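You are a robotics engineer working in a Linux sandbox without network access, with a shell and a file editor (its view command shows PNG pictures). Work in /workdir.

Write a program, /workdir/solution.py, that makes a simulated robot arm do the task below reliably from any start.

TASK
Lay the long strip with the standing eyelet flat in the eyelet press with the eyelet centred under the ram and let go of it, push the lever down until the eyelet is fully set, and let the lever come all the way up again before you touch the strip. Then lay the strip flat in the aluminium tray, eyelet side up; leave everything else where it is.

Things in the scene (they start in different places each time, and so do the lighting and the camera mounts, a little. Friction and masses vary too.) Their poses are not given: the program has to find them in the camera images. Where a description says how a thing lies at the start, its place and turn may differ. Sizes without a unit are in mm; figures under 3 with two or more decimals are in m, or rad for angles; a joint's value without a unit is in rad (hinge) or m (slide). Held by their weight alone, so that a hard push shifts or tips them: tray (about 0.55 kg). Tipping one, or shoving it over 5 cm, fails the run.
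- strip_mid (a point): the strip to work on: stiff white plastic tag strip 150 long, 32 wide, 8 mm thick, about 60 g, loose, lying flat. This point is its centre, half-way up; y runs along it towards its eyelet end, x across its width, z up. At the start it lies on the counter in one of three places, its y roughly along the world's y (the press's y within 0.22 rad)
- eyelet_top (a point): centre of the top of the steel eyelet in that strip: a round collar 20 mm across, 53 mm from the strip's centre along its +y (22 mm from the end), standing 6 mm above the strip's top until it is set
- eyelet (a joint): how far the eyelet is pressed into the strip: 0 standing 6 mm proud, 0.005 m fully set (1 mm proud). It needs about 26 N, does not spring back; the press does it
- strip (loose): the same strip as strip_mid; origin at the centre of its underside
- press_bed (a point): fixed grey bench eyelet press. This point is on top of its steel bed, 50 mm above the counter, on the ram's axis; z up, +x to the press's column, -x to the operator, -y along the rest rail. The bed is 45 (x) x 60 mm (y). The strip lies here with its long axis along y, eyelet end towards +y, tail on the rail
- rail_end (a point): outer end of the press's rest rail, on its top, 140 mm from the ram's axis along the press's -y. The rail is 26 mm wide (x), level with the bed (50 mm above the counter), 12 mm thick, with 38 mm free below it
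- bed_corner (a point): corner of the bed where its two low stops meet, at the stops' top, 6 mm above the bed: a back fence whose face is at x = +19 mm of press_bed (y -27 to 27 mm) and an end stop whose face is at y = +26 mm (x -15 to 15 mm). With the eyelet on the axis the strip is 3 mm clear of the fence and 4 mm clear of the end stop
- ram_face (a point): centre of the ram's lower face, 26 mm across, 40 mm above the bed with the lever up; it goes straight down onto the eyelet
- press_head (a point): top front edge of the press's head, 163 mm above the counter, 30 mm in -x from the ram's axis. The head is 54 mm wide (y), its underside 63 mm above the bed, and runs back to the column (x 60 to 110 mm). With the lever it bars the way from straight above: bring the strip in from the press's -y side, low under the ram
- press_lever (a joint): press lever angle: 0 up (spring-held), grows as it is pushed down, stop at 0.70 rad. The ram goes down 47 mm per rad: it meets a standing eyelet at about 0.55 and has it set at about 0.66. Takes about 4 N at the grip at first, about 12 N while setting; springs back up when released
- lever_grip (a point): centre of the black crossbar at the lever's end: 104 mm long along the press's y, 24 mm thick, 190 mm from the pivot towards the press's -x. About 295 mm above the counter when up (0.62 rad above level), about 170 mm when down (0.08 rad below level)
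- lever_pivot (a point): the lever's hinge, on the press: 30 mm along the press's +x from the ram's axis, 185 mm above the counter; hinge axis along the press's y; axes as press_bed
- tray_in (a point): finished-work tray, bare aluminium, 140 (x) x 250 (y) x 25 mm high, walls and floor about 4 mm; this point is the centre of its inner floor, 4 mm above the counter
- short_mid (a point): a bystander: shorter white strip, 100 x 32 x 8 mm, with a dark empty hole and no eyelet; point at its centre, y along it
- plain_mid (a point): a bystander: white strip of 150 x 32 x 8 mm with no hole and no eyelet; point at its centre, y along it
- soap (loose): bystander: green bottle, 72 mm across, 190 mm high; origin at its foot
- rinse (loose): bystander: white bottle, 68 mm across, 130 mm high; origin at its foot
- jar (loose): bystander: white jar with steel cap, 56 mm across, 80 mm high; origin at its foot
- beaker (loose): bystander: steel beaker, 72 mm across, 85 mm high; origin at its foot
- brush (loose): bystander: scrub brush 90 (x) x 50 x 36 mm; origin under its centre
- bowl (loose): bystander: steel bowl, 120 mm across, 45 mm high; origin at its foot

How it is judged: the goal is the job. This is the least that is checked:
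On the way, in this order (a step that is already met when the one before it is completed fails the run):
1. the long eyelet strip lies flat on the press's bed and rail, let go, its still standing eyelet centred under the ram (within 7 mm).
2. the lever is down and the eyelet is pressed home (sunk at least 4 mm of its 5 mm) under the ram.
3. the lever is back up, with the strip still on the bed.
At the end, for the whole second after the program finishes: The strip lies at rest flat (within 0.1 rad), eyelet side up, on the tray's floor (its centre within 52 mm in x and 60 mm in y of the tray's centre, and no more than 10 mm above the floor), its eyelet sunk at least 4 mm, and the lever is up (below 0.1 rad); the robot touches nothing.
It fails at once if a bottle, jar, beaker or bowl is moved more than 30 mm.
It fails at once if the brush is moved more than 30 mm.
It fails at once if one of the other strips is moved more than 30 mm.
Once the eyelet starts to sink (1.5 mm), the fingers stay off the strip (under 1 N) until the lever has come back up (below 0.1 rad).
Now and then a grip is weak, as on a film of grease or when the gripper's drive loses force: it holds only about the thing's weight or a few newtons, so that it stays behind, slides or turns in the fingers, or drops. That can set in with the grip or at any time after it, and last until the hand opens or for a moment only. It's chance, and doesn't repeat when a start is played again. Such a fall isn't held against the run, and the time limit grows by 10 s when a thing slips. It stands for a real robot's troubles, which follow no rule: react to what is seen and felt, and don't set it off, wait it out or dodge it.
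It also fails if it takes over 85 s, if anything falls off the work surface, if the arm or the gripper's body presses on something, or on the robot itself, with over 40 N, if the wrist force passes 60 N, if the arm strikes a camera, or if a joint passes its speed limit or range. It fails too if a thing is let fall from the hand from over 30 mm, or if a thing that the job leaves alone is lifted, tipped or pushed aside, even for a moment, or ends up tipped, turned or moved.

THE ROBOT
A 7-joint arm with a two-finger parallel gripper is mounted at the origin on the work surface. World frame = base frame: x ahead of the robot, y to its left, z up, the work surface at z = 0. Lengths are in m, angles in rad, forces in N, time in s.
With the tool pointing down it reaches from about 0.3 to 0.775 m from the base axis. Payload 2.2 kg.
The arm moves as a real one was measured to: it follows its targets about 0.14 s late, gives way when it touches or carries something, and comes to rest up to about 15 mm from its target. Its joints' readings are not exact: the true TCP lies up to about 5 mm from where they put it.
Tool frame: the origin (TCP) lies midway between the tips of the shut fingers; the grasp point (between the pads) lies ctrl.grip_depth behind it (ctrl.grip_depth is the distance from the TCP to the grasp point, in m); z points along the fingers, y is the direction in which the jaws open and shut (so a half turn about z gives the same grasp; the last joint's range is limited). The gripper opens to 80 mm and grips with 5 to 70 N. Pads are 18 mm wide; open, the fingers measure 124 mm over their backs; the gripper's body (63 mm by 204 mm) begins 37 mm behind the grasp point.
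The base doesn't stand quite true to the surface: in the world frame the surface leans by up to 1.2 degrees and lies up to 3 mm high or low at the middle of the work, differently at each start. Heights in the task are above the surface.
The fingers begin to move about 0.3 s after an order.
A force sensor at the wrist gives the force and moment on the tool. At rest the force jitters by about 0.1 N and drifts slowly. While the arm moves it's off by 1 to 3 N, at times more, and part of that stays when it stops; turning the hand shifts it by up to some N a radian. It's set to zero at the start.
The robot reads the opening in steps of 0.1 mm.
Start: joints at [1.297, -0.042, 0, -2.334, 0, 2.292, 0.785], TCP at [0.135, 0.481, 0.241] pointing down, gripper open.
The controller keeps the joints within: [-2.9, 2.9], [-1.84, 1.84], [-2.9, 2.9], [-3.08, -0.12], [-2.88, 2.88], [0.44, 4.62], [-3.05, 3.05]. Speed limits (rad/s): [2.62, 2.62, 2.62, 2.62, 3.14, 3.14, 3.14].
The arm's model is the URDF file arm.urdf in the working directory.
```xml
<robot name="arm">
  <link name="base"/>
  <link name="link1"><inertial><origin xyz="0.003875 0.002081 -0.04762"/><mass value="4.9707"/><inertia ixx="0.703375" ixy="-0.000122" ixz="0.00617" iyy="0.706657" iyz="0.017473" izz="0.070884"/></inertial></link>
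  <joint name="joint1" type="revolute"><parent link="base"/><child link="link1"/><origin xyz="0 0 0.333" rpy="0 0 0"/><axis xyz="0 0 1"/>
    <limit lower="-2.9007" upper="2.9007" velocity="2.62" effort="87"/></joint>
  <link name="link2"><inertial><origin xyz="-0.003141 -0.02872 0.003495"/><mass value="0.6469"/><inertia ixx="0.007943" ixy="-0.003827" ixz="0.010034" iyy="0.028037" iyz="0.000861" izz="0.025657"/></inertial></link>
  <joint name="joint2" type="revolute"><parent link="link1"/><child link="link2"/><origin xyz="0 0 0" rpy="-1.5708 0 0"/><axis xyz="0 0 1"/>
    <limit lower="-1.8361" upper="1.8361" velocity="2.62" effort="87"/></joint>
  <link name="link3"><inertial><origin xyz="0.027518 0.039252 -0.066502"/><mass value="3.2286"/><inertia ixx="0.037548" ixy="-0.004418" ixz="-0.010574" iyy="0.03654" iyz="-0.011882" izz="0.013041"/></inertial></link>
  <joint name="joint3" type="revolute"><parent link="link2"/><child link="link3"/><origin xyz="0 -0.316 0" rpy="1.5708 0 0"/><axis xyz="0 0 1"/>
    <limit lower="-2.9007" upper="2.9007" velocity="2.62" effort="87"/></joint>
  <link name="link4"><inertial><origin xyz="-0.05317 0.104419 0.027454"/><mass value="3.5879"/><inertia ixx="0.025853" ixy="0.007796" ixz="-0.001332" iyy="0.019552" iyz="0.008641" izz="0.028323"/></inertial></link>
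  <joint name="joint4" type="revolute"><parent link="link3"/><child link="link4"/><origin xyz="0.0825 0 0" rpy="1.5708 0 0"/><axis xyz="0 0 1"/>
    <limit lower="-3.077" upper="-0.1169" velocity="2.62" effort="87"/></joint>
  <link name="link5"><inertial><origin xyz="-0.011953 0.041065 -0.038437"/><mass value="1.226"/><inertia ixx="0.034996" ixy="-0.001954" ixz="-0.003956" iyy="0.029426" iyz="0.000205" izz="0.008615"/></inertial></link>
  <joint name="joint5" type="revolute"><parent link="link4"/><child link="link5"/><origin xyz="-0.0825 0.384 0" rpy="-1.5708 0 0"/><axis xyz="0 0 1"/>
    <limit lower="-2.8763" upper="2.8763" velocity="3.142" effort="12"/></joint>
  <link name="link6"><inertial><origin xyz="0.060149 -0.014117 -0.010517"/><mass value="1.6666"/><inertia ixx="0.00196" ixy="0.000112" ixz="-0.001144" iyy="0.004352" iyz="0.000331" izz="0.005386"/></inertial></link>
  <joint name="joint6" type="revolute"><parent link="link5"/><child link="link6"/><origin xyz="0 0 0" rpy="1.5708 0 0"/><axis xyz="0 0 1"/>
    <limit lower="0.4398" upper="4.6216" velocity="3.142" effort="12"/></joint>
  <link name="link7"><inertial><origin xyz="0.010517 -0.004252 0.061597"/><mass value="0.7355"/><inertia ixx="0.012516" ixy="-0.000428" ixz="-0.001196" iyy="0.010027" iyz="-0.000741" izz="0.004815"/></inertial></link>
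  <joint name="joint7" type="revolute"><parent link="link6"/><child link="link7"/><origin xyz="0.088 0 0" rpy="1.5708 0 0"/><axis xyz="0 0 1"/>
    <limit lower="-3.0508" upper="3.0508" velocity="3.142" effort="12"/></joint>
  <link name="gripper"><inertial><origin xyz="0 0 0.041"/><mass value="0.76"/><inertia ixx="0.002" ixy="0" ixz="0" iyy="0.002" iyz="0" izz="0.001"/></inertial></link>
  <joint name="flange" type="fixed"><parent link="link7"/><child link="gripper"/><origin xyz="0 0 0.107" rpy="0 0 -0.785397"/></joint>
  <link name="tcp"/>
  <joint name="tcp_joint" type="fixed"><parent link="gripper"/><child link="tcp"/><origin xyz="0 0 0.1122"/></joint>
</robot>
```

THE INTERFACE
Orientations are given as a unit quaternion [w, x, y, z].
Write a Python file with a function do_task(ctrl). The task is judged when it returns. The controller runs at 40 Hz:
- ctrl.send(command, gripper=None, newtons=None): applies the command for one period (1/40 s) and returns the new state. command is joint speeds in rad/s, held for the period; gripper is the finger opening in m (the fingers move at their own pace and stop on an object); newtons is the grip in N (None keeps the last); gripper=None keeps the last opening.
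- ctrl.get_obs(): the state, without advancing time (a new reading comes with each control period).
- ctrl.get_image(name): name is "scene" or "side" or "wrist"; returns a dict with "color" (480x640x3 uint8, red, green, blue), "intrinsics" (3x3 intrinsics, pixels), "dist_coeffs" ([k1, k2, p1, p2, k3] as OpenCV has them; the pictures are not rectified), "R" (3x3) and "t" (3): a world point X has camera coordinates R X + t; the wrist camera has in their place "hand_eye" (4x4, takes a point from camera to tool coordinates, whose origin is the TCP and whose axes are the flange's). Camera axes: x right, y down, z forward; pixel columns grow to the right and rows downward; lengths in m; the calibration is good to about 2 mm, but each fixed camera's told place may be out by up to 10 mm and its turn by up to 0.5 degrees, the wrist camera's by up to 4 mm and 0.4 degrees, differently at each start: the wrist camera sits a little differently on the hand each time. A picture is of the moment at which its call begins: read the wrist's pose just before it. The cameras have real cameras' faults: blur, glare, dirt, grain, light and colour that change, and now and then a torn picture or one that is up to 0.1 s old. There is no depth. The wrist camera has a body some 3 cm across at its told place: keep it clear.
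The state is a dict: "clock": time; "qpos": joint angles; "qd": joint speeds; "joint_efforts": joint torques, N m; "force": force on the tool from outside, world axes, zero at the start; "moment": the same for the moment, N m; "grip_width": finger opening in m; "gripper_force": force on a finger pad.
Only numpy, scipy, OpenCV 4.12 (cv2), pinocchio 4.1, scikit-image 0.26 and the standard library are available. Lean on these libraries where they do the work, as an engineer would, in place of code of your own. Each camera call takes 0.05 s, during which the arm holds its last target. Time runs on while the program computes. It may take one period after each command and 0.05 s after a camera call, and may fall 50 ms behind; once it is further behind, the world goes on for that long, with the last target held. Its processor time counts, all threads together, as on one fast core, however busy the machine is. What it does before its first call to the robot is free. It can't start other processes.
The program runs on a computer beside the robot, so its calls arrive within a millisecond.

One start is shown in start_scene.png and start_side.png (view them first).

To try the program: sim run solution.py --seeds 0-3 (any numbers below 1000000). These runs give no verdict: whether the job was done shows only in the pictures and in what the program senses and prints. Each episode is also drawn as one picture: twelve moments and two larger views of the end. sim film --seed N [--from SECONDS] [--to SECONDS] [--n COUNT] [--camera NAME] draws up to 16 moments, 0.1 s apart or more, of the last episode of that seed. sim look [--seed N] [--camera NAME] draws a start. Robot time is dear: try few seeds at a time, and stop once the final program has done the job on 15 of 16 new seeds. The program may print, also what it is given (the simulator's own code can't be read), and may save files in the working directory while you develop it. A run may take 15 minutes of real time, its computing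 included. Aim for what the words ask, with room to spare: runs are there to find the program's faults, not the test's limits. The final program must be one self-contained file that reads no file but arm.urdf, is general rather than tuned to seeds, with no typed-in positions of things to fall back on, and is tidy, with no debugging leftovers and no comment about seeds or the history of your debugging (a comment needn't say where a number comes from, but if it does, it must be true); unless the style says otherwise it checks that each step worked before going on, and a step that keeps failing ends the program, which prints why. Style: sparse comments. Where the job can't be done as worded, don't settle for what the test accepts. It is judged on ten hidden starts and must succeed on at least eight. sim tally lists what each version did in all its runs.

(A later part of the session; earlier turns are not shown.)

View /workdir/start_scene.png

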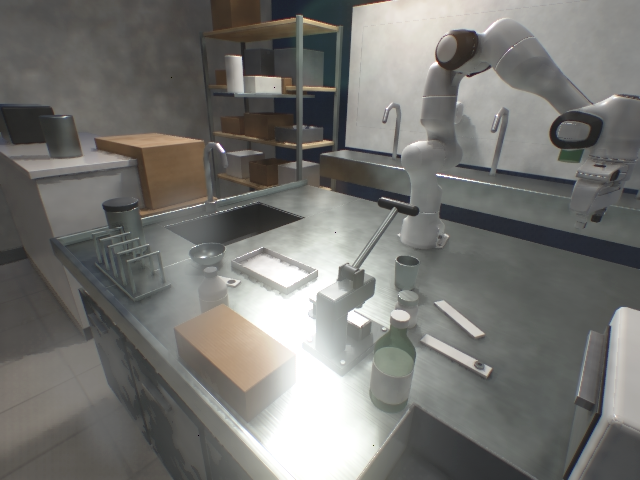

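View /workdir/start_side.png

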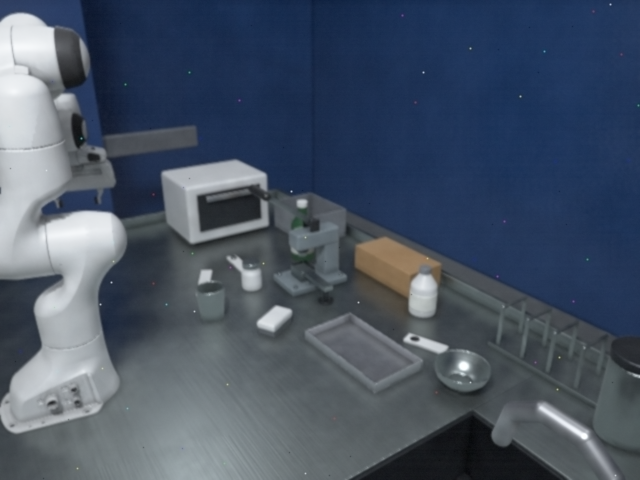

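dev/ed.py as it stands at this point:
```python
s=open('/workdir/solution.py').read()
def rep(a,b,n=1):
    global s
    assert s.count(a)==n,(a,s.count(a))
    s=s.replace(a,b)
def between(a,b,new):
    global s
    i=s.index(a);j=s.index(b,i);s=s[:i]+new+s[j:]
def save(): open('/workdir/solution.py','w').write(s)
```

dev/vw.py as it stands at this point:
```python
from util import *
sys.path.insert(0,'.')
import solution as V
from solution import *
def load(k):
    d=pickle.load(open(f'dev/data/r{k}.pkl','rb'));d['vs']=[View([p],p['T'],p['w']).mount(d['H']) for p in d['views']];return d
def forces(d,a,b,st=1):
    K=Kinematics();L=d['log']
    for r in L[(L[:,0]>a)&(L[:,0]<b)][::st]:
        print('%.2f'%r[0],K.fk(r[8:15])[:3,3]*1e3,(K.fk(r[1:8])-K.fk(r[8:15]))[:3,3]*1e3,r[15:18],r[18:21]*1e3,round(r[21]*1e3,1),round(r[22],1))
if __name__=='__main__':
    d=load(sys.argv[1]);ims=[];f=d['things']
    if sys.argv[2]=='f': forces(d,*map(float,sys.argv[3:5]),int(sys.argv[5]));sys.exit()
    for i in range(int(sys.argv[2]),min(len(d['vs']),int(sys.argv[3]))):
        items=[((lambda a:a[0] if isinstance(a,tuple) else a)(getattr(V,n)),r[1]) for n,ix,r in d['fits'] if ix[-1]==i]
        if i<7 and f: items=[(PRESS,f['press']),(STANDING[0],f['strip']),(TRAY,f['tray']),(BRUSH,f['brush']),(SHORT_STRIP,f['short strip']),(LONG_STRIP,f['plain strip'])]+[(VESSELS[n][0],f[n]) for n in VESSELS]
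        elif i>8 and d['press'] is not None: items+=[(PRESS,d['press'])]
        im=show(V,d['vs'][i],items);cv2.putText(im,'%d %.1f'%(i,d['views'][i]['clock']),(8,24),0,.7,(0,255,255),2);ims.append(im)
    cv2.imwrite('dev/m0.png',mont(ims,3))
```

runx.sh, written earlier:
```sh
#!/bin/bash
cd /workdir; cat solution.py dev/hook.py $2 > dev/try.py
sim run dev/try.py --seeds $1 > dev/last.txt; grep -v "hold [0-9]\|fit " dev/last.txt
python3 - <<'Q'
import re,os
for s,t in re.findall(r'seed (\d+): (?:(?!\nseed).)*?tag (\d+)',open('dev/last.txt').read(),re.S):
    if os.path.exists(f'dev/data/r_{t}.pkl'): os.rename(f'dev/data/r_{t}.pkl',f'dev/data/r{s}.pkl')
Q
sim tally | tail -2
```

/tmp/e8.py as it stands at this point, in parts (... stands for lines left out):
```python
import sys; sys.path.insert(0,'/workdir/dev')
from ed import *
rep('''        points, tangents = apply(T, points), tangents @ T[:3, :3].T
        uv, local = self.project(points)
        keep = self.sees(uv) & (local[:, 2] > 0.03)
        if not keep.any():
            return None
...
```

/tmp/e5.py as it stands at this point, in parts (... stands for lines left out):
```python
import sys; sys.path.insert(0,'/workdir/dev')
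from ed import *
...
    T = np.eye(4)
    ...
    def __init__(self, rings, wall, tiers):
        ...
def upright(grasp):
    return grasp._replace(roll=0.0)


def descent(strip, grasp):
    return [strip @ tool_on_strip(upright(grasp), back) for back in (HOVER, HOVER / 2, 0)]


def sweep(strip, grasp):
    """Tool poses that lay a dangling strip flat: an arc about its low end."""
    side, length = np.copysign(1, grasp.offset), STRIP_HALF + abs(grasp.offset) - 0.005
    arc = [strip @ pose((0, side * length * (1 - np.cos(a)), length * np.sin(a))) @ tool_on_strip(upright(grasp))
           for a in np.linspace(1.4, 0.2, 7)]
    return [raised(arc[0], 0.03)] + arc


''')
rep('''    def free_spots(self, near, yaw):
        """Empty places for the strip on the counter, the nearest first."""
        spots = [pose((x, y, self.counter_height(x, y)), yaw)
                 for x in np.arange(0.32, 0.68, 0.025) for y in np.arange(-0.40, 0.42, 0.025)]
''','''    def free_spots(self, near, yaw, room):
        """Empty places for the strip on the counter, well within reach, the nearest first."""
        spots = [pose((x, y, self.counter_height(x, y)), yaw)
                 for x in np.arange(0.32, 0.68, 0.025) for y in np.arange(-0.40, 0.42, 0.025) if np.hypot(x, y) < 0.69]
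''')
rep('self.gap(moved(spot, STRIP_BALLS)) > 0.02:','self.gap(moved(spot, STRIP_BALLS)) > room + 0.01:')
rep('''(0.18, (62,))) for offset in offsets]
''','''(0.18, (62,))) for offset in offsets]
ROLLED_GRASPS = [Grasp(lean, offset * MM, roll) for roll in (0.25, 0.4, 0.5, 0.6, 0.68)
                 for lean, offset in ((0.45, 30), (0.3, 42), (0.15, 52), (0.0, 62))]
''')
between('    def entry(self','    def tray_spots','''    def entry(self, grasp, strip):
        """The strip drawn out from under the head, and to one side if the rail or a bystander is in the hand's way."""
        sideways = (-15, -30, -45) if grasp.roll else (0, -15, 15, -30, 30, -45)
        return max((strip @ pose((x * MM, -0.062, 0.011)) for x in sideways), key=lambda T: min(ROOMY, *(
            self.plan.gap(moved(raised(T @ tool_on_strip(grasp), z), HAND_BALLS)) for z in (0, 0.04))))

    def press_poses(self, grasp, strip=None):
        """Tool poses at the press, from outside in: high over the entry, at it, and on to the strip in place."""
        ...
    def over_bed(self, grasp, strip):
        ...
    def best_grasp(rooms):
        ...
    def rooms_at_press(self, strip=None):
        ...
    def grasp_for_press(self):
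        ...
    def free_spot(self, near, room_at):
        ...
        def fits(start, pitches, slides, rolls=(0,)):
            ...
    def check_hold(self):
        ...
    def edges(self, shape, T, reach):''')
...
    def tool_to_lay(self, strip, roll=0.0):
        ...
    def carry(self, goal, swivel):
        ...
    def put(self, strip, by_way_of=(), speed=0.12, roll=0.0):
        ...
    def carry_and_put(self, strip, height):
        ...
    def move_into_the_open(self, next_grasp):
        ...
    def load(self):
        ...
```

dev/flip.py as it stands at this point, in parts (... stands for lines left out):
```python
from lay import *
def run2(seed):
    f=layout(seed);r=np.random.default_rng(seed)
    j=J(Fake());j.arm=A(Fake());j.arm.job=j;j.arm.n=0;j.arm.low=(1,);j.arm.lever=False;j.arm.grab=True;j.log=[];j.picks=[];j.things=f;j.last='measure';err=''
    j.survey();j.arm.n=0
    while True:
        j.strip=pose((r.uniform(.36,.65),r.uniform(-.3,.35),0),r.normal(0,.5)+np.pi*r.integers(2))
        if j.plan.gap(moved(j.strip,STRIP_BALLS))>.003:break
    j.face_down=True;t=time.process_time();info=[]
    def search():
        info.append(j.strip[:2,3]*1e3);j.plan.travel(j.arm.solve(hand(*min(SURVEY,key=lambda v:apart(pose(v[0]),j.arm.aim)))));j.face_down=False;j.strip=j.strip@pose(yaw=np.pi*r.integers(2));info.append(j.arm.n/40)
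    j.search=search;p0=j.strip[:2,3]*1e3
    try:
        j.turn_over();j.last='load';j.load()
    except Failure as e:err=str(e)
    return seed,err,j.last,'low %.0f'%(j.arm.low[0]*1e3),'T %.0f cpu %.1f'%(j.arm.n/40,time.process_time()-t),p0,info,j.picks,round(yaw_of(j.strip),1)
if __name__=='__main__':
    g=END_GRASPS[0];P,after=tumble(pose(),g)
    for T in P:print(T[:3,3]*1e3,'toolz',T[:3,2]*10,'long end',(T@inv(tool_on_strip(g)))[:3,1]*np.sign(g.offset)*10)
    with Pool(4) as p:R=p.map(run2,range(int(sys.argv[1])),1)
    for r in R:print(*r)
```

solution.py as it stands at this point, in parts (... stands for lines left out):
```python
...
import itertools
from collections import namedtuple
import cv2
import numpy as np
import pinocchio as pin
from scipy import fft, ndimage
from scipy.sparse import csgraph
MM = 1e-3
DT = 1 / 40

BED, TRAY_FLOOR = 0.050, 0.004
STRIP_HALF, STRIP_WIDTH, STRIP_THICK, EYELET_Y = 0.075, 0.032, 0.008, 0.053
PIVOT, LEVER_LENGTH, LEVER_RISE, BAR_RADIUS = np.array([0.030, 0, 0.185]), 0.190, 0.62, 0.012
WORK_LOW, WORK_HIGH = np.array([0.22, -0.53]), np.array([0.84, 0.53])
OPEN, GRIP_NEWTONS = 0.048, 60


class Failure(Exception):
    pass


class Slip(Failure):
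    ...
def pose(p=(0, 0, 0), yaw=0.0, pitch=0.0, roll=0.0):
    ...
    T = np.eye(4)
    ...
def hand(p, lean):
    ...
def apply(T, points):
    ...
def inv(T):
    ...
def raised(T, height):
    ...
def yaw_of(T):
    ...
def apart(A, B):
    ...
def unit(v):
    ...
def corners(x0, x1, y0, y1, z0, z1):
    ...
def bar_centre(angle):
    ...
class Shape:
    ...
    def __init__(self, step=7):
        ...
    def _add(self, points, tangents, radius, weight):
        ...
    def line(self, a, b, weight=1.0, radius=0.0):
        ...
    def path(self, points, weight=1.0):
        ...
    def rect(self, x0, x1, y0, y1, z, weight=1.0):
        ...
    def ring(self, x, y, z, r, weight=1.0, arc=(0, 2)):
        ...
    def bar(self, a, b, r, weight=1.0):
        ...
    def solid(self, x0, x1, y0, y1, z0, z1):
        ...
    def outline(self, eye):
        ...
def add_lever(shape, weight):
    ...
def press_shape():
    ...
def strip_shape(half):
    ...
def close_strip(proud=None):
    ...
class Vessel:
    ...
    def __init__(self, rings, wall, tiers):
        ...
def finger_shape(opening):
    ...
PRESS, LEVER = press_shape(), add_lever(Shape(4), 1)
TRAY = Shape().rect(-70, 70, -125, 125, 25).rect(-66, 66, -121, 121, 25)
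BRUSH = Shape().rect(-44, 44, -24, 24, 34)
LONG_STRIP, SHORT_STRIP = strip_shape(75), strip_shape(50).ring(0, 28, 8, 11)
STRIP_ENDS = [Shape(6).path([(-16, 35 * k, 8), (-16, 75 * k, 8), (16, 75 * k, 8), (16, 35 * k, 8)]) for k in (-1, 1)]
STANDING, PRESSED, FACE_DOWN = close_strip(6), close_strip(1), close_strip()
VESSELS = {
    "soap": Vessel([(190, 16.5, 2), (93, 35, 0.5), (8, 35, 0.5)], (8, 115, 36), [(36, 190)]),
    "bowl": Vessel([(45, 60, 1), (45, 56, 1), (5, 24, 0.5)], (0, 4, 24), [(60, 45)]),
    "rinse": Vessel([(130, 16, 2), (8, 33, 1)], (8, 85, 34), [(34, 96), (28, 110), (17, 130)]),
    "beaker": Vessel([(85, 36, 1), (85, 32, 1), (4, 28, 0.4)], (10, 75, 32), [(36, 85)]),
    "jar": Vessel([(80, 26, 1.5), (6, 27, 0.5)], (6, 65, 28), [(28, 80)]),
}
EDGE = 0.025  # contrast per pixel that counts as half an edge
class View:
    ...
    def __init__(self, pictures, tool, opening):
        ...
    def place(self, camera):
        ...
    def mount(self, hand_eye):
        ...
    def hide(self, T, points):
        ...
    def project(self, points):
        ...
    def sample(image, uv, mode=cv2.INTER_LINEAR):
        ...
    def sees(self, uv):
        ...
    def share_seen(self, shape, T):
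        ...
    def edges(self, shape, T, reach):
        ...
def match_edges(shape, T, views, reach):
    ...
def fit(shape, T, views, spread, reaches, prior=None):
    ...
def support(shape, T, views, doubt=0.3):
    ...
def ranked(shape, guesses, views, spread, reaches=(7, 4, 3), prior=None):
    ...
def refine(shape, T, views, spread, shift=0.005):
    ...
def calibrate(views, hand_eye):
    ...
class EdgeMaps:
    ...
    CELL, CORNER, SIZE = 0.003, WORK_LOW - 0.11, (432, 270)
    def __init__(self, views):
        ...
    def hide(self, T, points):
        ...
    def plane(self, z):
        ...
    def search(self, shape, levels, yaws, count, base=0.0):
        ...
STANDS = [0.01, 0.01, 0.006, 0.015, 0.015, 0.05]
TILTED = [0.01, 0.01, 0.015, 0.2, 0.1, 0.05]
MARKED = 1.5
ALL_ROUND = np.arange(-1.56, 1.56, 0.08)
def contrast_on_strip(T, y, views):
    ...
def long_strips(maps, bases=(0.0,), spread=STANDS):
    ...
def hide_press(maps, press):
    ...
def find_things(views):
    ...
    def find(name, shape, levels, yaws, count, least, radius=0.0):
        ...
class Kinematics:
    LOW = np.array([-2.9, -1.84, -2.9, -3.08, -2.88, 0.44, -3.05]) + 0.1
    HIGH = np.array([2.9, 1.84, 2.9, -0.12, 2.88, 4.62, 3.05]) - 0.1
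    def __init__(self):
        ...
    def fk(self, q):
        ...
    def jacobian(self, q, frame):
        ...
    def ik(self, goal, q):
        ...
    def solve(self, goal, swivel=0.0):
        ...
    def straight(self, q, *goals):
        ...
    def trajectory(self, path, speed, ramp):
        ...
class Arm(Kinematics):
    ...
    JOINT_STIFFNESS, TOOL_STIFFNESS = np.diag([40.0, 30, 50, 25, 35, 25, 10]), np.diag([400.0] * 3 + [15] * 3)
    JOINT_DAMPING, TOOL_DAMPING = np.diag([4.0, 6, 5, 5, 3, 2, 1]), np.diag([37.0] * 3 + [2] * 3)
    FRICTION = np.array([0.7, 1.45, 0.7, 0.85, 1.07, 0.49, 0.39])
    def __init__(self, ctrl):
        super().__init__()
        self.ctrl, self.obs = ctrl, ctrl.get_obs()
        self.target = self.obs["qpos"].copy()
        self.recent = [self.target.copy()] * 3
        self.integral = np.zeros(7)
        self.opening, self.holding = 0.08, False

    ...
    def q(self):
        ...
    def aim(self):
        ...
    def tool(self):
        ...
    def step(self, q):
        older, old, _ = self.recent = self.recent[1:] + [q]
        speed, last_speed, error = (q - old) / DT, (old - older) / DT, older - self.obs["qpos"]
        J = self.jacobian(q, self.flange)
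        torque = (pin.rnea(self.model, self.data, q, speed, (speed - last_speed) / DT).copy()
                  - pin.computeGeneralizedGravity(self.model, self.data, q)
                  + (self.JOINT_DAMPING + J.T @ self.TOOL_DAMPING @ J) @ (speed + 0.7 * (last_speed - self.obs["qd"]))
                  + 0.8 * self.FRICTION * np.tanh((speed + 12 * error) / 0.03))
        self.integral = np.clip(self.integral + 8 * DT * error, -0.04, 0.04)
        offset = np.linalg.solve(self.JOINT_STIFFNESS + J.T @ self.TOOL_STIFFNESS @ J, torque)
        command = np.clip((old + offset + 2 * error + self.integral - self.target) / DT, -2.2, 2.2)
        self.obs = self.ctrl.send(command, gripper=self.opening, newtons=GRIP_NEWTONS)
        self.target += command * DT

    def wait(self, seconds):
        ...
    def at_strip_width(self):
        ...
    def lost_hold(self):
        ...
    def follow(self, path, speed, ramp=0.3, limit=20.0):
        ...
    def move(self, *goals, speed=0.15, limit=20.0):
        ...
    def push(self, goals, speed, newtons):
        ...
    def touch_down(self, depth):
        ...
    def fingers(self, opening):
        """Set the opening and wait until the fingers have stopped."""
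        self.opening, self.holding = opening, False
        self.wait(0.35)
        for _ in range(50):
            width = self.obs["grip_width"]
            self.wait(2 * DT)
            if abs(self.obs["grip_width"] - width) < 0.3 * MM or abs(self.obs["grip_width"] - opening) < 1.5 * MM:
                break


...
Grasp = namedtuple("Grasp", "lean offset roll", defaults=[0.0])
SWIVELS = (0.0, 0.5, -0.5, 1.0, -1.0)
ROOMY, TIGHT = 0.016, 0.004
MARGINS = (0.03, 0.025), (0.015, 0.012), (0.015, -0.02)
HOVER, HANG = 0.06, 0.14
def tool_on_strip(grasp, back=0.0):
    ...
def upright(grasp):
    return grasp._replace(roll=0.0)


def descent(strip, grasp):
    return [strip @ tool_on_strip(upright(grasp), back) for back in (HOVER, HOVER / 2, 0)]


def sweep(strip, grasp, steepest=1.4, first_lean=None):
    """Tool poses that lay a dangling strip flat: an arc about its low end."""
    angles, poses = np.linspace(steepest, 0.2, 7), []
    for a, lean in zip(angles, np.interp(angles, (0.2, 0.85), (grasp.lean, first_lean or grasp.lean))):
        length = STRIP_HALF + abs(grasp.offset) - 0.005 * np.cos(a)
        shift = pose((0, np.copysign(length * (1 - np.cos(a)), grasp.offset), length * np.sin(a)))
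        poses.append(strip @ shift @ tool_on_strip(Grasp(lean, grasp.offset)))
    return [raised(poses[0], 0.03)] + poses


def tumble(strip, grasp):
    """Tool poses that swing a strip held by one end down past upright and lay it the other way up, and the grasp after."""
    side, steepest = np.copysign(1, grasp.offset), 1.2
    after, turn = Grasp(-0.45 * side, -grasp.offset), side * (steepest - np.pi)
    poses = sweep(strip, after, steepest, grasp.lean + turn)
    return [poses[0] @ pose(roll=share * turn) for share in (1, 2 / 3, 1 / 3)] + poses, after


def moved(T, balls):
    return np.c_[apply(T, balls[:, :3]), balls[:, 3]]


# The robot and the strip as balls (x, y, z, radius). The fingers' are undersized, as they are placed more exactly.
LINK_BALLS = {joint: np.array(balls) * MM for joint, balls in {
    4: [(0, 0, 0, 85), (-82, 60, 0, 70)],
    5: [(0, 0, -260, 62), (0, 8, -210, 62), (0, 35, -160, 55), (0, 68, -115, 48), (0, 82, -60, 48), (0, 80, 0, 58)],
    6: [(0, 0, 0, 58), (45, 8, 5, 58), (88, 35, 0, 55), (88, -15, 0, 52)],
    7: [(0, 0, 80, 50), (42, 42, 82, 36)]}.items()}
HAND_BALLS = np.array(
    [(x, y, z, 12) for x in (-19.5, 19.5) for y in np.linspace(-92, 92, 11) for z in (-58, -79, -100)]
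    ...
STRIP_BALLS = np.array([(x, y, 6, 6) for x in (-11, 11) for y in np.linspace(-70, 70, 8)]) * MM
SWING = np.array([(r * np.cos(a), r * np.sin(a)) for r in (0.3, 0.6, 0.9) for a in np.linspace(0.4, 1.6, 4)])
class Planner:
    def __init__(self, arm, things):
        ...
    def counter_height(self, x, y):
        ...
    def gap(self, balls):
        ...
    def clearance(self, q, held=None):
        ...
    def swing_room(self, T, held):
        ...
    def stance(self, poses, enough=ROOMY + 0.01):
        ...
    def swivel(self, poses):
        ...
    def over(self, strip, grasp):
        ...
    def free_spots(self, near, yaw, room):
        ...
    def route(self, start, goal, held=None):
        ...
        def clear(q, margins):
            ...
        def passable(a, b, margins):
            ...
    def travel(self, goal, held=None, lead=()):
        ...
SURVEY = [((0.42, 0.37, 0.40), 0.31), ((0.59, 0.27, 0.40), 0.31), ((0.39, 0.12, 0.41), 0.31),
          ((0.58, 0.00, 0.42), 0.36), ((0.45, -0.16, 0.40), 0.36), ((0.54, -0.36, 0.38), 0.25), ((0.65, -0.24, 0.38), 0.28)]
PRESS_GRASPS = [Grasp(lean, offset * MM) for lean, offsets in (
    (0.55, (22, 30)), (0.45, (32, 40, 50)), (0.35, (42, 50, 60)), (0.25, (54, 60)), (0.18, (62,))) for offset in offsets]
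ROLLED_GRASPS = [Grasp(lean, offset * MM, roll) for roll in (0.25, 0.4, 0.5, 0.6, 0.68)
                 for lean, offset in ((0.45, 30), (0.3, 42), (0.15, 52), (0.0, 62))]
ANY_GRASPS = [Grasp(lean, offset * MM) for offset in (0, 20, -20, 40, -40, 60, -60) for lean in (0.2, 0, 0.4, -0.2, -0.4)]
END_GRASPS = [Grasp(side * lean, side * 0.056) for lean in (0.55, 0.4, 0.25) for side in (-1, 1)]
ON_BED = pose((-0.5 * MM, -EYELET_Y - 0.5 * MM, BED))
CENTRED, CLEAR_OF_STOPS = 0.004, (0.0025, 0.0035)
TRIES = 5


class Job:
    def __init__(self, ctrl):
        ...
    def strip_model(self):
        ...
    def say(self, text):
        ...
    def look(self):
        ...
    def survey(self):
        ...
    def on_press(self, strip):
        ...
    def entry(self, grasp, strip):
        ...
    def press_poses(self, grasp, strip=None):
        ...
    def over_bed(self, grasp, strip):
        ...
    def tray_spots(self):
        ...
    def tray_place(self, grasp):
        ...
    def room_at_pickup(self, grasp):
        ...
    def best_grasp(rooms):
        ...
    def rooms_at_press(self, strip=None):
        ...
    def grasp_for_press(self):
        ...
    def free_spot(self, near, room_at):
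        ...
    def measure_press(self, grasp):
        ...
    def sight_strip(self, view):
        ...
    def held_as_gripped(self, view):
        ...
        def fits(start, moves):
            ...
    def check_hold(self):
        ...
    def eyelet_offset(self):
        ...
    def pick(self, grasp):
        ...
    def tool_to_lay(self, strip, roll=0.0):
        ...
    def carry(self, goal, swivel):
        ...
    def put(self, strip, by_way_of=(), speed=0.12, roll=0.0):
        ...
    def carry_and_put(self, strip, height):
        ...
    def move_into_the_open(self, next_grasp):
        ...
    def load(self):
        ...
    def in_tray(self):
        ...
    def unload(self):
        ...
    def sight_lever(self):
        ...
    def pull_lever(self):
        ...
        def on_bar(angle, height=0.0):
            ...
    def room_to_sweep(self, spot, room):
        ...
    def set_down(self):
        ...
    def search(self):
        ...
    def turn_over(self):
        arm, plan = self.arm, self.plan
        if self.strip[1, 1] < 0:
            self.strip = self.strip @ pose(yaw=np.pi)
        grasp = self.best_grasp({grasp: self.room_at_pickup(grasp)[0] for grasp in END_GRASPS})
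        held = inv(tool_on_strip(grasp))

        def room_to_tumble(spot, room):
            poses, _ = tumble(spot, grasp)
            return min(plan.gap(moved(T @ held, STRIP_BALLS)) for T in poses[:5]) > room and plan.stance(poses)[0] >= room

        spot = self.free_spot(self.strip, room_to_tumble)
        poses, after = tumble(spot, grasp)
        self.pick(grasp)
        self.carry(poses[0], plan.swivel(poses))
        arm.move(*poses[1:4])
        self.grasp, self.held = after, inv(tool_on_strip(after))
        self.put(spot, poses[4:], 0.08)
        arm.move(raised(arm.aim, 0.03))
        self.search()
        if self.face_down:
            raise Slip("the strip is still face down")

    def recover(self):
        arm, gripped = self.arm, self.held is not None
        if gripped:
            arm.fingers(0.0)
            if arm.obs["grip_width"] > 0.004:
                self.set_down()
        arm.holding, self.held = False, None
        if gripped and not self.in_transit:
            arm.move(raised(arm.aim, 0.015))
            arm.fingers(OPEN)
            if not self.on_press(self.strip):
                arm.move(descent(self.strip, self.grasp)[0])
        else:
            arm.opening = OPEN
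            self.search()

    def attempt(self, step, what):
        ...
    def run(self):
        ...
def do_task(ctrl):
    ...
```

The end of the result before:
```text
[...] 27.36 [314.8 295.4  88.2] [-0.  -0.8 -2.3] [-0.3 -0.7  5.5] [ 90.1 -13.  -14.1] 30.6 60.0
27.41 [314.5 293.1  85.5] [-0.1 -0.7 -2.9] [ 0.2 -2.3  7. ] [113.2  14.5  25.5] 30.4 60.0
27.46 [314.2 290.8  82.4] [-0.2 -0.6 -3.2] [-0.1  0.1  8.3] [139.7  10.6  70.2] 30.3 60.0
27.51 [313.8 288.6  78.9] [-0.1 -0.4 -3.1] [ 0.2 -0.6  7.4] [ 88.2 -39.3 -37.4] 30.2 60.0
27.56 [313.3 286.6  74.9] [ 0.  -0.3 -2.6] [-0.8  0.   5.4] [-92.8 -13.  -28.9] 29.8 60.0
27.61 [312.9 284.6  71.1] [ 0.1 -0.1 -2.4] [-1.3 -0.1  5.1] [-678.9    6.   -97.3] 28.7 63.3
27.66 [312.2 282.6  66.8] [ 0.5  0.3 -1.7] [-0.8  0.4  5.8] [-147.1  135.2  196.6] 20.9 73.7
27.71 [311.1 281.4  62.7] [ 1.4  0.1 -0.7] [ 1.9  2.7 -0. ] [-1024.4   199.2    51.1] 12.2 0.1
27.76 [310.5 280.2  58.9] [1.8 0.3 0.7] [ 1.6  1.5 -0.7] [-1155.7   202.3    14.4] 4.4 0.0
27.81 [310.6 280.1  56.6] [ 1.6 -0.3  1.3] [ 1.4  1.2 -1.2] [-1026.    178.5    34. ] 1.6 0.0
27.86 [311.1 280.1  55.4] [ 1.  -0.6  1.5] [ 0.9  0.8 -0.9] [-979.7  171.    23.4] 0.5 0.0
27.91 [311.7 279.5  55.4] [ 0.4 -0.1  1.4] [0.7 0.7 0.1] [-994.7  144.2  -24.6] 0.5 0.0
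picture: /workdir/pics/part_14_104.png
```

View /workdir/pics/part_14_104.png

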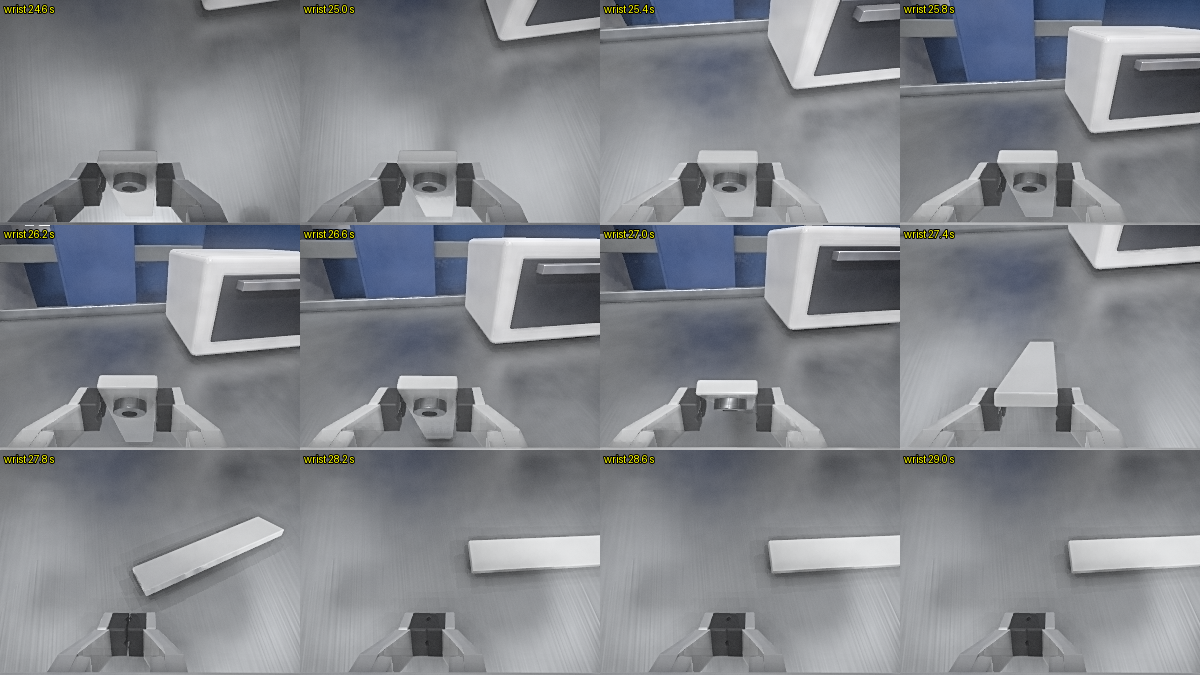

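```bash
cd /workdir && cat > /tmp/e12.py <<'P'
import sys; sys.path.insert(0,'/workdir/dev')
from ed import *
between('def sweep(','def moved(','''def sweep(strip, grasp):
    """Tool poses that lay a dangling strip flat: an arc about its low end."""
    poses = []
    for a in np.linspace(1.4, 0.2, 7):
        length = STRIP_HALF + abs(grasp.offset) - 0.005 * np.cos(a)
        shift = pose((0, np.copysign(length * (1 - np.cos(a)), grasp.offset), length * np.sin(a)))
        poses.append(strip @ shift @ tool_on_strip(upright(grasp)))
    return [raised(poses[0], 0.03)] + poses


def tumble(spot, grasp):
    """Tool poses that swing a strip held by one end down past upright, and those that then lower it about its low end.

    The hand stays nearly level as it goes down: turned much more than a radian, the strip works out of the pads.
    """
    side, length, angles = np.copysign(1, grasp.offset), STRIP_HALF + abs(grasp.offset) + 0.004, np.linspace(1.2, 0.3, 6)
    hanging = grasp.lean + side * (angles[0] - np.pi)

    def tool(a, lean):
        pinch = (0, side * (length * np.cos(a) - STRIP_HALF), length * np.sin(a) + STRIP_THICK / 2)
        return spot @ hand(pinch, lean) @ pose((0.006 * side, 0, 0.002))

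    swing = [raised(tool(angles[0], lean), 0.035) for lean in np.linspace(grasp.lean, hanging, 4)]
    return swing, [tool(a, lean) for a, lean in zip(angles, np.interp(angles, (0.3, 0.85), (-1.25 * side, hanging)))]


''')
between('''        def room_to_tumble''','''        self.search()
        if self.face_down''','''        def room_to_tumble(spot, room):
            swing, arc = tumble(spot, grasp)
            return min(plan.gap(moved(T @ held, STRIP_BALLS)) for T in swing) > room and plan.stance(swing + arc)[0] >= room

        swing, arc = tumble(self.free_spot(self.strip, room_to_tumble), grasp)
        self.pick(grasp)
        self.carry(swing[0], plan.swivel(swing + arc))
        arm.move(*swing[1:])
        arm.newtons = LIGHT_GRIP
        arm.move(*arc, speed=0.08)
        arm.fingers(OPEN)
        self.held = None
        arm.move(swing[-1], swing[-2], swing[-3])
''')
rep('OPEN, GRIP_NEWTONS = 0.048, 60','OPEN, FIRM_GRIP, LIGHT_GRIP = 0.048, 60, 25')
rep('newtons=GRIP_NEWTONS','newtons=self.newtons')
rep('self.opening, self.holding = 0.08, False','self.opening, self.newtons, self.holding = 0.08, FIRM_GRIP, False')
rep('self.opening, self.holding = opening, False','self.opening, self.newtons, self.holding = opening, FIRM_GRIP, False')
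rep('END_GRASPS = [Grasp(side * lean, side * 0.056) for lean in (0.55, 0.4, 0.25)','END_GRASPS = [Grasp(side * lean, side * 0.056) for lean in (0.55, 0.45, 0.35)')
save()
P
python3 /tmp/e12.py; sed -i 's/P,after=tumble(pose(),g)/P=sum(tumble(pose(),g),[])/' dev/flip.py; OMP_NUM_THREADS=1 python3 dev/flip.py 40 | cut -c1-170 
```

```text
[  0.   19.9 166.3] toolz [ 0.  -5.2 -8.5] long end [ -0. -10.   0.]
[  0.   20.3 162.3] toolz [  0.   1. -10.] long end [-0. -8. -6.]
[  0.   23.  159.3] toolz [ 0.   6.8 -7.4] long end [-0.  -2.7 -9.6]
[  0.   27.  158.6] toolz [ 0.   9.8 -1.8] long end [-0.   3.6 -9.3]
[  0.   27.  123.6] toolz [ 0.   9.8 -1.8] long end [-0.   3.6 -9.3]
[  0.    5.2 112.8] toolz [ 0.   9.8 -1.8] long end [-0.   3.6 -9.3]
[  0.  -14.2  98.3] toolz [ 0.   9.8 -1.8] long end [-0.   3.6 -9.3]
[  0.  -31.1  80.5] toolz [ 0.   9.7 -2.3] long end [-0.   3.2 -9.5]
[  0.  -44.4  60. ] toolz [ 0.   9.6 -2.7] long end [-0.   2.7 -9.6]
[  0.  -54.   37.6] toolz [ 0.   9.5 -3.2] long end [-0.   2.3 -9.7]
0 no free place on the counter measure low 1000 T 0 cpu 1.6 [595.8 293.3] [] [] 0.7
1  pick2+ low 12 T 39 cpu 3.3 [406.6 330.5] [array([406.6, 330.5]), 15.95] [(-0.35, -0.056, 0.0), (0.2, 0.0, 0.0), (0.25, 0.054, 0.0)] -0.1
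2  pick2+ low 5 T 41 cpu 2.9 [508.2 279.3] [array([508.2, 279.3]), 17.325] [(-0.55, -0.056, 0.0), (-0.4, 0.04, 0.0), (0.55, 0.022, 0.0)] -0.2
3 no room for the hand at the strip pick0 low 1000 T 0 cpu 1.0 [406.3 177.5] [] [(-0.55, -0.056, 0.0)] -1.5
4  pick1+ low 19 T 33 cpu 2.5 [410.6 266.6] [array([410.6, 266.6]), 16.175] [(-0.55, -0.056, 0.0), (0.55, 0.022, 0.0)] -0.2
5 no room for the hand at the strip pick0 low 1000 T 0 cpu 4.2 [593.5 225.2] [] [(0.35, 0.056, 0.0)] -0.1
6 no free place on the counter measure low 1000 T 0 cpu 1.4 [ 606.6 -294.2] [] [] -0.5
7  pick1+ low 15 T 29 cpu 1.7 [541.3 283.2] [array([541.3, 283.2]), 15.25] [(-0.45, -0.056, 0.0), (0.55, 0.022, 0.0)] -0.1
8 no room for the hand at the strip pick0 low 1000 T 0 cpu 2.2 [542.5 -12. ] [] [(0.55, 0.056, 0.0)] -0.2
9 no free place on the counter measure low 1000 T 0 cpu 1.3 [645.2 210. ] [] [] -0.3
10  pick1+ low 12 T 26 cpu 2.0 [ 637.2 -165. ] [array([ 637.2, -165. ]), 14.25] [(0.35, 0.056, 0.0), (0.55, 0.03, 0.0)] -0.2
11  pick2+ low 11 T 41 cpu 1.4 [ 531.6 -147.1] [array([ 531.6, -147.1]), 15.45] [(0.35, 0.056, 0.0), (-0.2, 0.0, 0.0), (0.55, 0.022, 0.0)] -0.2
12  pick2+ low 16 T 39 cpu 1.9 [393.4 282.6] [array([393.4, 282.6]), 15.775] [(-0.55, -0.056, 0.0), (0.2, 0.0, 0.0), (0.55, 0.022, 0.0)] -0.1
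13  pick2+ low 7 T 41 cpu 2.3 [610.8 255.9] [array([610.8, 255.9]), 15.775] [(-0.35, -0.056, 0.0), (0, 0.0, 0.0), (0.55, 0.022, 0.0)] -0.1
14 no room for the hand at the strip pick0 low 1000 T 0 cpu 2.2 [378.4 120.5] [] [(0.45, 0.056, 0.0)] 1.4
15  pick2+ low 14 T 39 cpu 4.1 [365.3 278. ] [array([365.3, 278. ]), 16.1] [(-0.55, -0.056, 0.0), (0.2, 0.0, 0.0), (0.55, 0.022, 0.0)] -0.0
16  pick2+ low 19 T 39 cpu 1.9 [560.6 323.1] [array([560.6, 323.1]), 15.85] [(-0.45, -0.056, 0.0), (0, 0.0, 0.0), (0.55, 0.022, 0.0)] -0.1
17 no free place on the counter measure low 1000 T 0 cpu 5.0 [537.3 178.7] [] [] -0.1
18 no free place on the counter measure low 1000 T 0 cpu 2.5 [573.5 289.8] [] [] -0.1
19 no free place on the counter measure low 1000 T 0 cpu 3.2 [481.9 301.8] [] [] 0.2
20  pick1+ low 19 T 30 cpu 3.7 [380.2 305. ] [array([380.2, 305. ]), 16.125] [(-0.55, -0.056, 0.0), (0.55, 0.022, 0.0)] 0.0
21 no free place on the counter measure low 1000 T 0 cpu 2.5 [542.9 337.5] [] [] -0.4
22  pick2+ low 14 T 40 cpu 1.2 [ 414.3 -256.6] [array([ 414.3, -256.6]), 15.775] [(0.35, 0.056, 0.0), (-0.2, -0.06, 0.0), (0.55, 0.022, 0.0)] -0.0
23 no free place on the counter measure low 1000 T 0 cpu 1.7 [561.2 116.9] [] [] -0.0
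24 no free place on the counter measure low 1000 T 0 cpu 1.8 [575.3 233.2] [] [] -0.6
25  pick1+ low 16 T 29 cpu 2.0 [555.5 198.5] [array([555.5, 198.5]), 15.5] [(-0.55, -0.056, 0.0), (0.35, 0.042, 0.0)] -0.1
26 no room for the hand at the strip pick0 low 1000 T 0 cpu 1.6 [ 502.6 -147.6] [] [(-0.55, -0.056, 0.0)] 0.6
27  pick2+ low 17 T 39 cpu 1.6 [412.7 259.3] [array([412.7, 259.3]), 15.7] [(-0.55, -0.056, 0.0), (-0.4, -0.02, 0.0), (0.55, 0.022, 0.0)] -0.1
28  pick2+ low 9 T 41 cpu 2.7 [607.  275.2] [array([607. , 275.2]), 16.575] [(-0.55, -0.056, 0.0), (-0.2, -0.06, 0.0), (0.55, 0.022, 0.0)] -0.2
29 no free place on the counter measure low 1000 T 0 cpu 3.9 [ 543.1 -178.8] [] [] -0.4
30 no free place on the counter measure low 1000 T 0 cpu 2.4 [498.9 198.7] [] [] 0.6
31  pick1+ low 12 T 26 cpu 2.4 [ 621.9 -256. ] [array([ 621.9, -256. ]), 14.15] [(-0.35, -0.056, 0.0), (0.35, 0.06, 0.0)] 0.1
32 no free place on the counter measure low 1000 T 0 cpu 1.3 [517.3  90.8] [] [] 0.2
33 no free place on the counter measure low 1000 T 0 cpu 2.1 [530.7 -66.6] [] [] -0.0
34  pick2+ low 16 T 42 cpu 2.9 [361.2 266.9] [array([361.2, 266.9]), 16.4] [(-0.55, -0.056, 0.0), (0.2, 0.0, 0.0), (0.45, 0.03, 0.5)] 0.1
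35  pick1+ low 10 T 31 cpu 3.6 [ 526.9 -233.9] [array([ 526.9, -233.9]), 14.25] [(-0.55, -0.056, 0.0), (0.55, 0.022, 0.0)] 0.2
36 no free place on the counter measure low 1000 T 0 cpu 1.7 [ 613.9 -140.1] [] [] 0.1
37 no free place on the counter measure low 1000 T 0 cpu 2.6 [ 562.8 -141. ] [] [] 0.0
38  pick1+ low 16 T 29 cpu 2.4 [518.1 296.1] [array([518.1, 296.1]), 16.05] [(-0.45, -0.056, 0.0), (0.35, 0.042, 0.0)] 0.1
39 no free place on the counter measure low 1000 T 0 cpu 3.5 [426.5 311.2] [] [] 0.2
```

```bash
cd /workdir && dev/runx.sh 104 dev/flip_first.py; grep "fit " dev/last.txt; python3 dev/vw.py 104 f 26 31 4
```

```text
seed 104: ran (23.21 s, 4.71 s of it while the program computed)
  peaks (forces smoothed over 0.04 s; joint_speed as a share of its limit): {'wrist_N': 7.94, 'joint_speed': 0.54}
  printed:
      8.2 s  found the press at [0.575 0.04 ], the strip at [0.548 0.261] and the tray at [ 0.485 -0.329]
     13.5 s  pick Grasp(lean=-0.55, offset=-0.056, roll=0.0) room 25
     21.2 s    picked w=30.9
     21.9 s  dev: the strip left the fingers
     21.9 s  stopped: the strip left the fingers
    e "/workdir/dev/try.py", line 1309, in run
        self.measure_press(self.grasp_for_press()[0])
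        ~~~~~~~~~~~~~~~~~~^^^^^^^^^^^^^^^^^^^^^^^^^^^
      File "/workdir/dev/try.py", line 1368, in _m
        try: self.turn_over()
             ~~~~~~~~~~~~~~^^
      File "/workdir/dev/try.py", line 1262, in turn_over
        self.carry(swing[0], plan.swivel(swing + arc))
        ~~~~~~~~~~^^^^^^^^^^^^^^^^^^^^^^^^^^^^^^^^^^^^
      File "/workdir/dev/try.py", line 1100, in carry
        self.plan.travel(self.arm.solve(goal, swivel), self.held, [raised(self.arm.aim, 0.02)])
        ~~~~~~~~~~~~~~~~^^^^^^^^^^^^^^^^^^^^^^^^^^^^^^^^^^^^^^^^^^^^^^^^^^^^^^^^^^^^^^^^^^^^^^^
      File "/workdir/dev/try.py", line 859, in travel
        arm.follow(path + legs, speed, 0.45)
        ~~~~~~~~~~^^^^^^^^^^^^^^^^^^^^^^^^^^
      File "/workdir/dev/try.py", line 598, in follow
        raise Slip("the strip left the fingers")
    program.Slip: the strip left the fingers
    
    tag 33304 steps 16.2
seed 104 drawn, picture: /workdir/pics/film_46_104.png
1 run
version 19, dev/try.py: 1 runs, on seeds 104; peak wrist force 8 N, highest fall 6 mm, largest shift of a thing to be left alone 0 mm
The program as it stands hasn't run.
            fit PRESS [7] 0.36 [-0.3  1.9 -1.3  2.  -0.8  7.3]
            fit PRESS [7, 8] 0.47 [ 0.5  0.1  1.6 -2.6 -4.4 -3.7]
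            fit FACE_DOWN [9] 0.5 [ 2.4 -2.1  4.1 -1.6  0.1 13.8]
```

```bash
cd /workdir && python3 dev/vw.py 104 f 20 22 4; cat > dev/flip_first.py <<'P'

_mp = Job.measure_press
def _m(self, g):
    _mp(self, g); self.face_down = True
Job.measure_press = _m
P
dev/runx.sh 104 dev/flip_first.py; grep "fit " dev/last.txt; python3 dev/vw.py 104 f 26 31 4
```

```text
20.01 [541.6 316.5  10. ] [-0.2  0.1  0.8] [-3.  -1.5  3.8] [ -19.   669.2 -338.2] 48.0 2.0
20.11 [541.6 316.5  10. ] [-0.2  0.1  0.8] [-2.7 -1.5  3.2] [  22.5  636.9 -319.5] 48.0 1.7
20.21 [541.7 316.5  10.1] [-0.2  0.   0.7] [-0.3 -0.1  2.6] [ 391.7  320.  -119.2] 45.9 1.4
20.31 [541.6 316.8  10.2] [-0.1 -0.3  0.6] [-0.5  0.3  1.6] [539.8 268.8 -79.9] 37.2 0.8
20.41 [541.5 316.9  10.2] [-0.1 -0.3  0.6] [-0.5  0.7  1.8] [591.6 235.9 -66.4] 31.1 60.0
20.51 [541.6 316.9  10.2] [-0.1 -0.3  0.7] [-0.3  0.5  1.3] [640.  240.9 -59.7] 31.1 60.0
20.61 [542.  317.1  11.2] [-0.5 -0.6  2.6] [-0.4  0.9 -1.7] [894.  189.5  -4.4] 30.9 60.0
20.71 [542.9 317.1  17.1] [-1.4 -0.6  5. ] [-0.3  0.2 -1.3] [930.1 168.6  10.2] 30.9 60.0
20.81 [542.7 316.6  27.9] [-1.2 -0.   4.2] [ 0.3  1.4 -2.2] [867.  175.1 -10.8] 30.9 60.0
20.91 [542.4 316.4  39.3] [-1.   0.2  2.7] [-1.2  0.1 -0.4] [832.7 150.    1.7] 30.9 60.0
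21.01 [542.  316.   48.1] [-0.6  0.6  0.9] [1.1 0.6 0.4] [800.7 154.2  -1.3] 30.9 60.0
21.11 [541.9 316.   51. ] [-0.5  0.6 -0.2] [0.7 0.6 0.6] [861.9  93.5  35.9] 30.9 60.0
21.46 [541.4 316.6  50.7] [ 0.1 -0.   0.3] [ 0.1  0.6 -0.4] [861.  141.2   7.1] 30.9 60.0
21.56 [541.5 316.6  52.2] [0.1 0.1 3.6] [-0.8  0.3 -2.1] [839.5 172.6 -14.2] 31.8 6.1
21.66 [542.9 317.1  65.7] [-0.6 -0.1  8.4] [-0.8  0.  -5.1] [906.2 173.5   4.5] 15.5 0.0
21.76 [543.1 317.4  91.2] [-0.8 -0.2  3.7] [0.8 0.1 3.4] [657.5  86.1  31.3] 2.2 0.0
21.86 [541.2 317.1 106.4] [ 0.6 -0.  -2.4] [ 1.3 -0.2  3.3] [613.3 115.9 -20.8] 0.5 0.0
seed 104: ran (49.3 s, 11.5 s of it while the program computed)
  peaks (forces smoothed over 0.04 s; joint_speed as a share of its limit): {'wrist_N': 4.95, 'joint_speed': 0.54}
  printed:
      8.2 s  found the press at [0.575 0.04 ], the strip at [0.548 0.261] and the tray at [ 0.485 -0.329]
     14.2 s  pick Grasp(lean=-0.55, offset=-0.056, roll=0.0) room 25
     21.8 s    picked w=30.9
     35.0 s  found the strip at [ 0.318 -0.102  0.003], face down
     35.0 s  the strip is still face down
     44.4 s  found the strip at [ 0.318 -0.103  0.002], face down
     44.4 s  stopped: no free place on the counter
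    Traceback (most recent call last):
      File "/workdir/dev/try.py", line 1355, in do_task
        job.run()
        ~~~~~~~^^
      File "/workdir/dev/try.py", line 1310, in run
        self.attempt(self.load, "centre the strip in the press")
        ~~~~~~~~~~~~^^^^^^^^^^^^^^^^^^^^^^^^^^^^^^^^^^^^^^^^^^^^
      File "/workdir/dev/try.py", line 1296, in attempt
        self.turn_over()
        ~~~~~~~~~~~~~~^^
      File "/workdir/dev/try.py", line 1260, in turn_over
        swing, arc = tumble(self.free_spot(self.strip, room_to_tumble), grasp)
                            ~~~~~~~~~~~~~~^^^^^^^^^^^^^^^^^^^^^^^^^^^^
      File "/workdir/dev/try.py", line 983, in free_spot
        raise Failure("no free place on the counter")
    program.Failure: no free place on the counter
    
    tag 33304 steps 34.8
seed 104 drawn, picture: /workdir/pics/film_47_104.png
1 run
version 20, dev/try.py: 1 runs, on seeds 104; peak wrist force 5 N, highest fall 5 mm, largest shift of a thing to be left alone 0 mm
The program as it stands hasn't run.
            fit PRESS [7] 0.35 [-0.3  1.9 -1.3  2.1 -0.9  7.1]
            fit PRESS [7, 8] 0.47 [ 0.5  0.1  1.6 -2.6 -4.4 -3.5]
            fit FACE_DOWN [9] 0.5 [ 2.5 -2.1  4.2 -1.8  0.  14.8]
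26.01 [323.1 -77.8 159.2] [-0.5 -0.3 -0.5] [0.6 0.3 0.4] [-730.7  138.3   18.5] 30.9 60.0
26.11 [323.4 -77.2 158.9] [-0.5 -0.1 -0.8] [ 0.1 -0.   1.5] [-940.5  164.4   21.4] 30.9 60.0
26.21 [323.9 -77.1 158.6] [-0.5  0.8 -0.8] [-0.1  0.6 -0.6] [-1148.1   200.1    20.6] 30.9 60.0
26.31 [324.4 -76.5 158.3] [-0.7  1.2 -0.5] [-0.1  1.2 -1. ] [-1326.6   232.7    21.3] 30.9 60.0
26.41 [324.9 -75.4 158.2] [-0.9  1.1 -0.4] [ 0.5  1.4 -0.2] [-1448.5   244.7    31.6] 30.9 60.0
26.51 [325.1 -74.8 158.2] [-0.8  1.3 -0.4] [-1.6 -0.3 -0.1] [-1554.5   261.1    27. ] 30.9 60.0
26.61 [325.4 -75.5 157.6] [-0.9  2.1  0.4] [ 0.  -0.3 -0.6] [-1615.3   253.     35.5] 30.9 60.0
26.71 [325.2 -76.  156.3] [-0.7  2.6  1.7] [-0.8  0.6 -1.4] [-1751.1   325.4   174.4] 30.9 60.0
26.81 [325.  -74.7 158.7] [-0.6  1.3 -1.1] [0.9 1.5 0.8] [-1547.4   231.     10.5] 31.5 25.0
26.91 [324.8 -74.8 158. ] [-0.3  1.3 -3.7] [0.6 1.3 2. ] [-1478.1   234.6    40. ] 31.5 25.0
27.01 [324.  -74.1 151.1] [ 0.5  0.7 -4.1] [ 0.2  0.7 -0.3] [-1556.4   248.9    36.5] 31.5 25.0
27.11 [323.5 -73.4 141.6] [ 1.   0.  -2.6] [-0.7  1.5 -0.3] [-1627.    278.     82.1] 31.5 25.0
27.21 [324.6 -73.6 133.1] [-0.1  0.1 -2.1] [0.  1.7 0.4] [-1623.5   268.7    56.8] 31.5 25.0
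27.31 [324.7 -74.4 125.6] [-0.5 -0.8 -1.5] [-0.6  1.7  1.1] [-1643.8   261.1    58. ] 31.5 25.0
27.41 [325.4 -77.7 121.6] [-2.1 -2.8 -2.1] [ 0.1 -0.1  5.2] [-389.8  191.7  165.2] 31.5 25.0
27.51 [323.8 -84.7 118.5] [-1.7 -2.8 -2.6] [0.4 1.2 3.4] [-869.3  151.2   20.3] 31.5 25.0
27.61 [321.9 -91.9 114.4] [-0.9 -2.5 -2.4] [-1.2  0.2  5.7] [-645.9   72.2  -11.4] 31.5 25.0
27.71 [320.6 -99.7 109.2] [-0.7 -1.2 -1.6] [1.2 0.7 3.4] [-670.3  127.5   33.3] 31.5 25.0
27.81 [ 319.5 -106.1  104.3] [-0.6 -1.1 -1.4] [1.5 0.1 1.8] [-758.8  133.2   10.5] 31.5 25.0
27.91 [ 318.4 -111.7   99.4] [-0.6 -1.7 -1.6] [1.2 1.1 1.2] [-937.   123.2  -93.2] 31.5 25.0
28.01 [ 317.4 -117.2   94.1] [-0.6 -1.8 -1.9] [-0.3 -0.1  2.8] [-877.6  132.2  -27. ] 31.5 25.0
28.11 [ 316.2 -123.1   87.9] [-0.3 -1.4 -1.5] [ 0.3 -0.8  1.7] [-1028.3   153.6   -27.7] 31.5 25.0
28.21 [ 315.1 -128.1   82. ] [-0.  -1.6 -1.5] [0.4 1.8 1.2] [-1022.7   160.9    -6.8] 31.3 25.0
28.31 [ 314.4 -132.9   75.8] [-0.1 -1.5 -1.7] [-0.3 -0.3  1.1] [-977.1  175.4   18.9] 31.3 25.0
28.41 [ 313.7 -137.3   69.2] [-0.2 -1.4 -1.8] [0.9 1.1 2.4] [-974.2  154.6   26.2] 31.3 25.0
28.51 [ 313.  -141.6   62.4] [-0.1 -1.2 -1.8] [0.3 2.  2.5] [-964.2  154.3   22.2] 31.3 25.0
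28.61 [ 312.4 -145.4   55.4] [-0.1 -0.9 -2. ] [-0.8  0.4  1.6] [-908.7  162.4   56.4] 31.3 25.0
28.71 [ 312.  -148.8   48.1] [-0.3 -0.7 -2. ] [-0.3  0.1  2.4] [-916.8  151.7   76.1] 31.3 25.0
28.81 [ 311.7 -151.5   41.1] [-0.4 -0.5 -1.3] [-0.8  0.8  1.6] [-984.4  165.6   52.7] 31.2 25.0
28.91 [ 311.4 -153.    36.8] [-0.3 -0.1  0.4] [-0.6  0.6  1.1] [-992.   169.1   64.8] 31.2 25.0
29.01 [ 311.3 -153.2   36.6] [-0.2 -0.1  0.4] [-0.3  0.8  1.6] [-930.1  160.3   58.7] 30.7 60.0
29.11 [ 311.3 -153.2   36.6] [-0.2 -0.1  0.4] [-0.   0.8  1.8] [-912.1  153.    47.2] 30.6 60.0
29.21 [ 311.3 -153.2   36.6] [-0.2 -0.1  0.4] [-0.1  0.8  1.8] [-916.3  142.4   39.4] 30.6 60.0
29.31 [ 311.2 -153.2   36.6] [-0.1 -0.1  0.4] [0.5 1.1 0.3] [-1386.8   219.2     8.2] 31.3 6.1
29.41 [ 311.1 -153.2   36.5] [ 0.  -0.1  0.5] [0.  0.8 0.5] [-1397.2   226.4    22.5] 39.0 0.0
29.51 [ 311.1 -153.2   36.5] [ 0.  -0.1  0.5] [-0.   1.   0.4] [-1403.5   232.5    29.3] 46.5 0.0
29.61 [ 311.1 -153.2   36.5] [0.1 0.3 1. ] [0.1 1.  0.2] [-1413.1   231.4    24.7] 47.8 0.0
29.71 [ 311.3 -152.9   38.4] [0.5 3.6 4.5] [ 1.  -0.1 -1.7] [-1600.8   252.1   -18.7] 48.0 0.0
29.81 [ 311.4 -146.9   48.6] [1.7 5.  5.6] [-1.   0.3  0.2] [-1470.7   233.2    54.9] 48.0 0.0
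29.91 [ 313.  -137.5   62. ] [1.4 3.7 4.6] [0.7 0.5 0.3] [-1420.8   234.2    53.5] 48.0 0.0
30.01 [ 315.3 -128.    75.5] [0.6 2.5 3.6] [ 1.9 -0.  -0.2] [-1404.9   221.2    -0.8] 48.0 0.0
30.11 [ 316.6 -119.5   88.2] [0.6 2.3 3.4] [0.2 0.9 0.2] [-1413.6   228.1    14.7] 48.0 0.0
30.21 [ 317.4 -111.6  100.3] [1.1 2.6 3.7] [0.8 0.2 0.6] [-1443.2   235.8    37.6] 48.0 0.0
30.31 [ 318.8 -103.5  112.6] [1.1 2.7 3.9] [-0.3  2.3  0.6] [-1448.    232.     39.9] 48.0 0.0
30.41 [320.7 -94.8 125.3] [0.6 2.3 3.7] [1.5 0.8 1.1] [-1445.5   231.5    19.5] 48.0 0.0
30.51 [322.3 -86.3 138.1] [0.4 1.9 3.4] [0.9 1.3 0.2] [-1451.5   219.9    13.1] 48.0 0.0
30.61 [323.4 -78.5 150.2] [0.5 1.5 2.4] [-0.5  2.4  1.2] [-1345.5   204.5    50. ] 48.0 0.0
30.71 [324.2 -74.6 157.1] [0.1 0.8 0.2] [-1.5  1.3  0.2] [-1338.2   225.1   117.8] 48.0 0.0
30.81 [324.4 -75.  157.6] [-0.4  0.6  0.1] [-0.1 -0.7  0.4] [-1421.2   238.2    25.5] 48.0 0.0
30.91 [323.8 -74.2 159. ] [-0.1 -1.2 -1.2] [-0.2  1.2  0.3] [-1199.    198.7     8.2] 48.0 0.0
```

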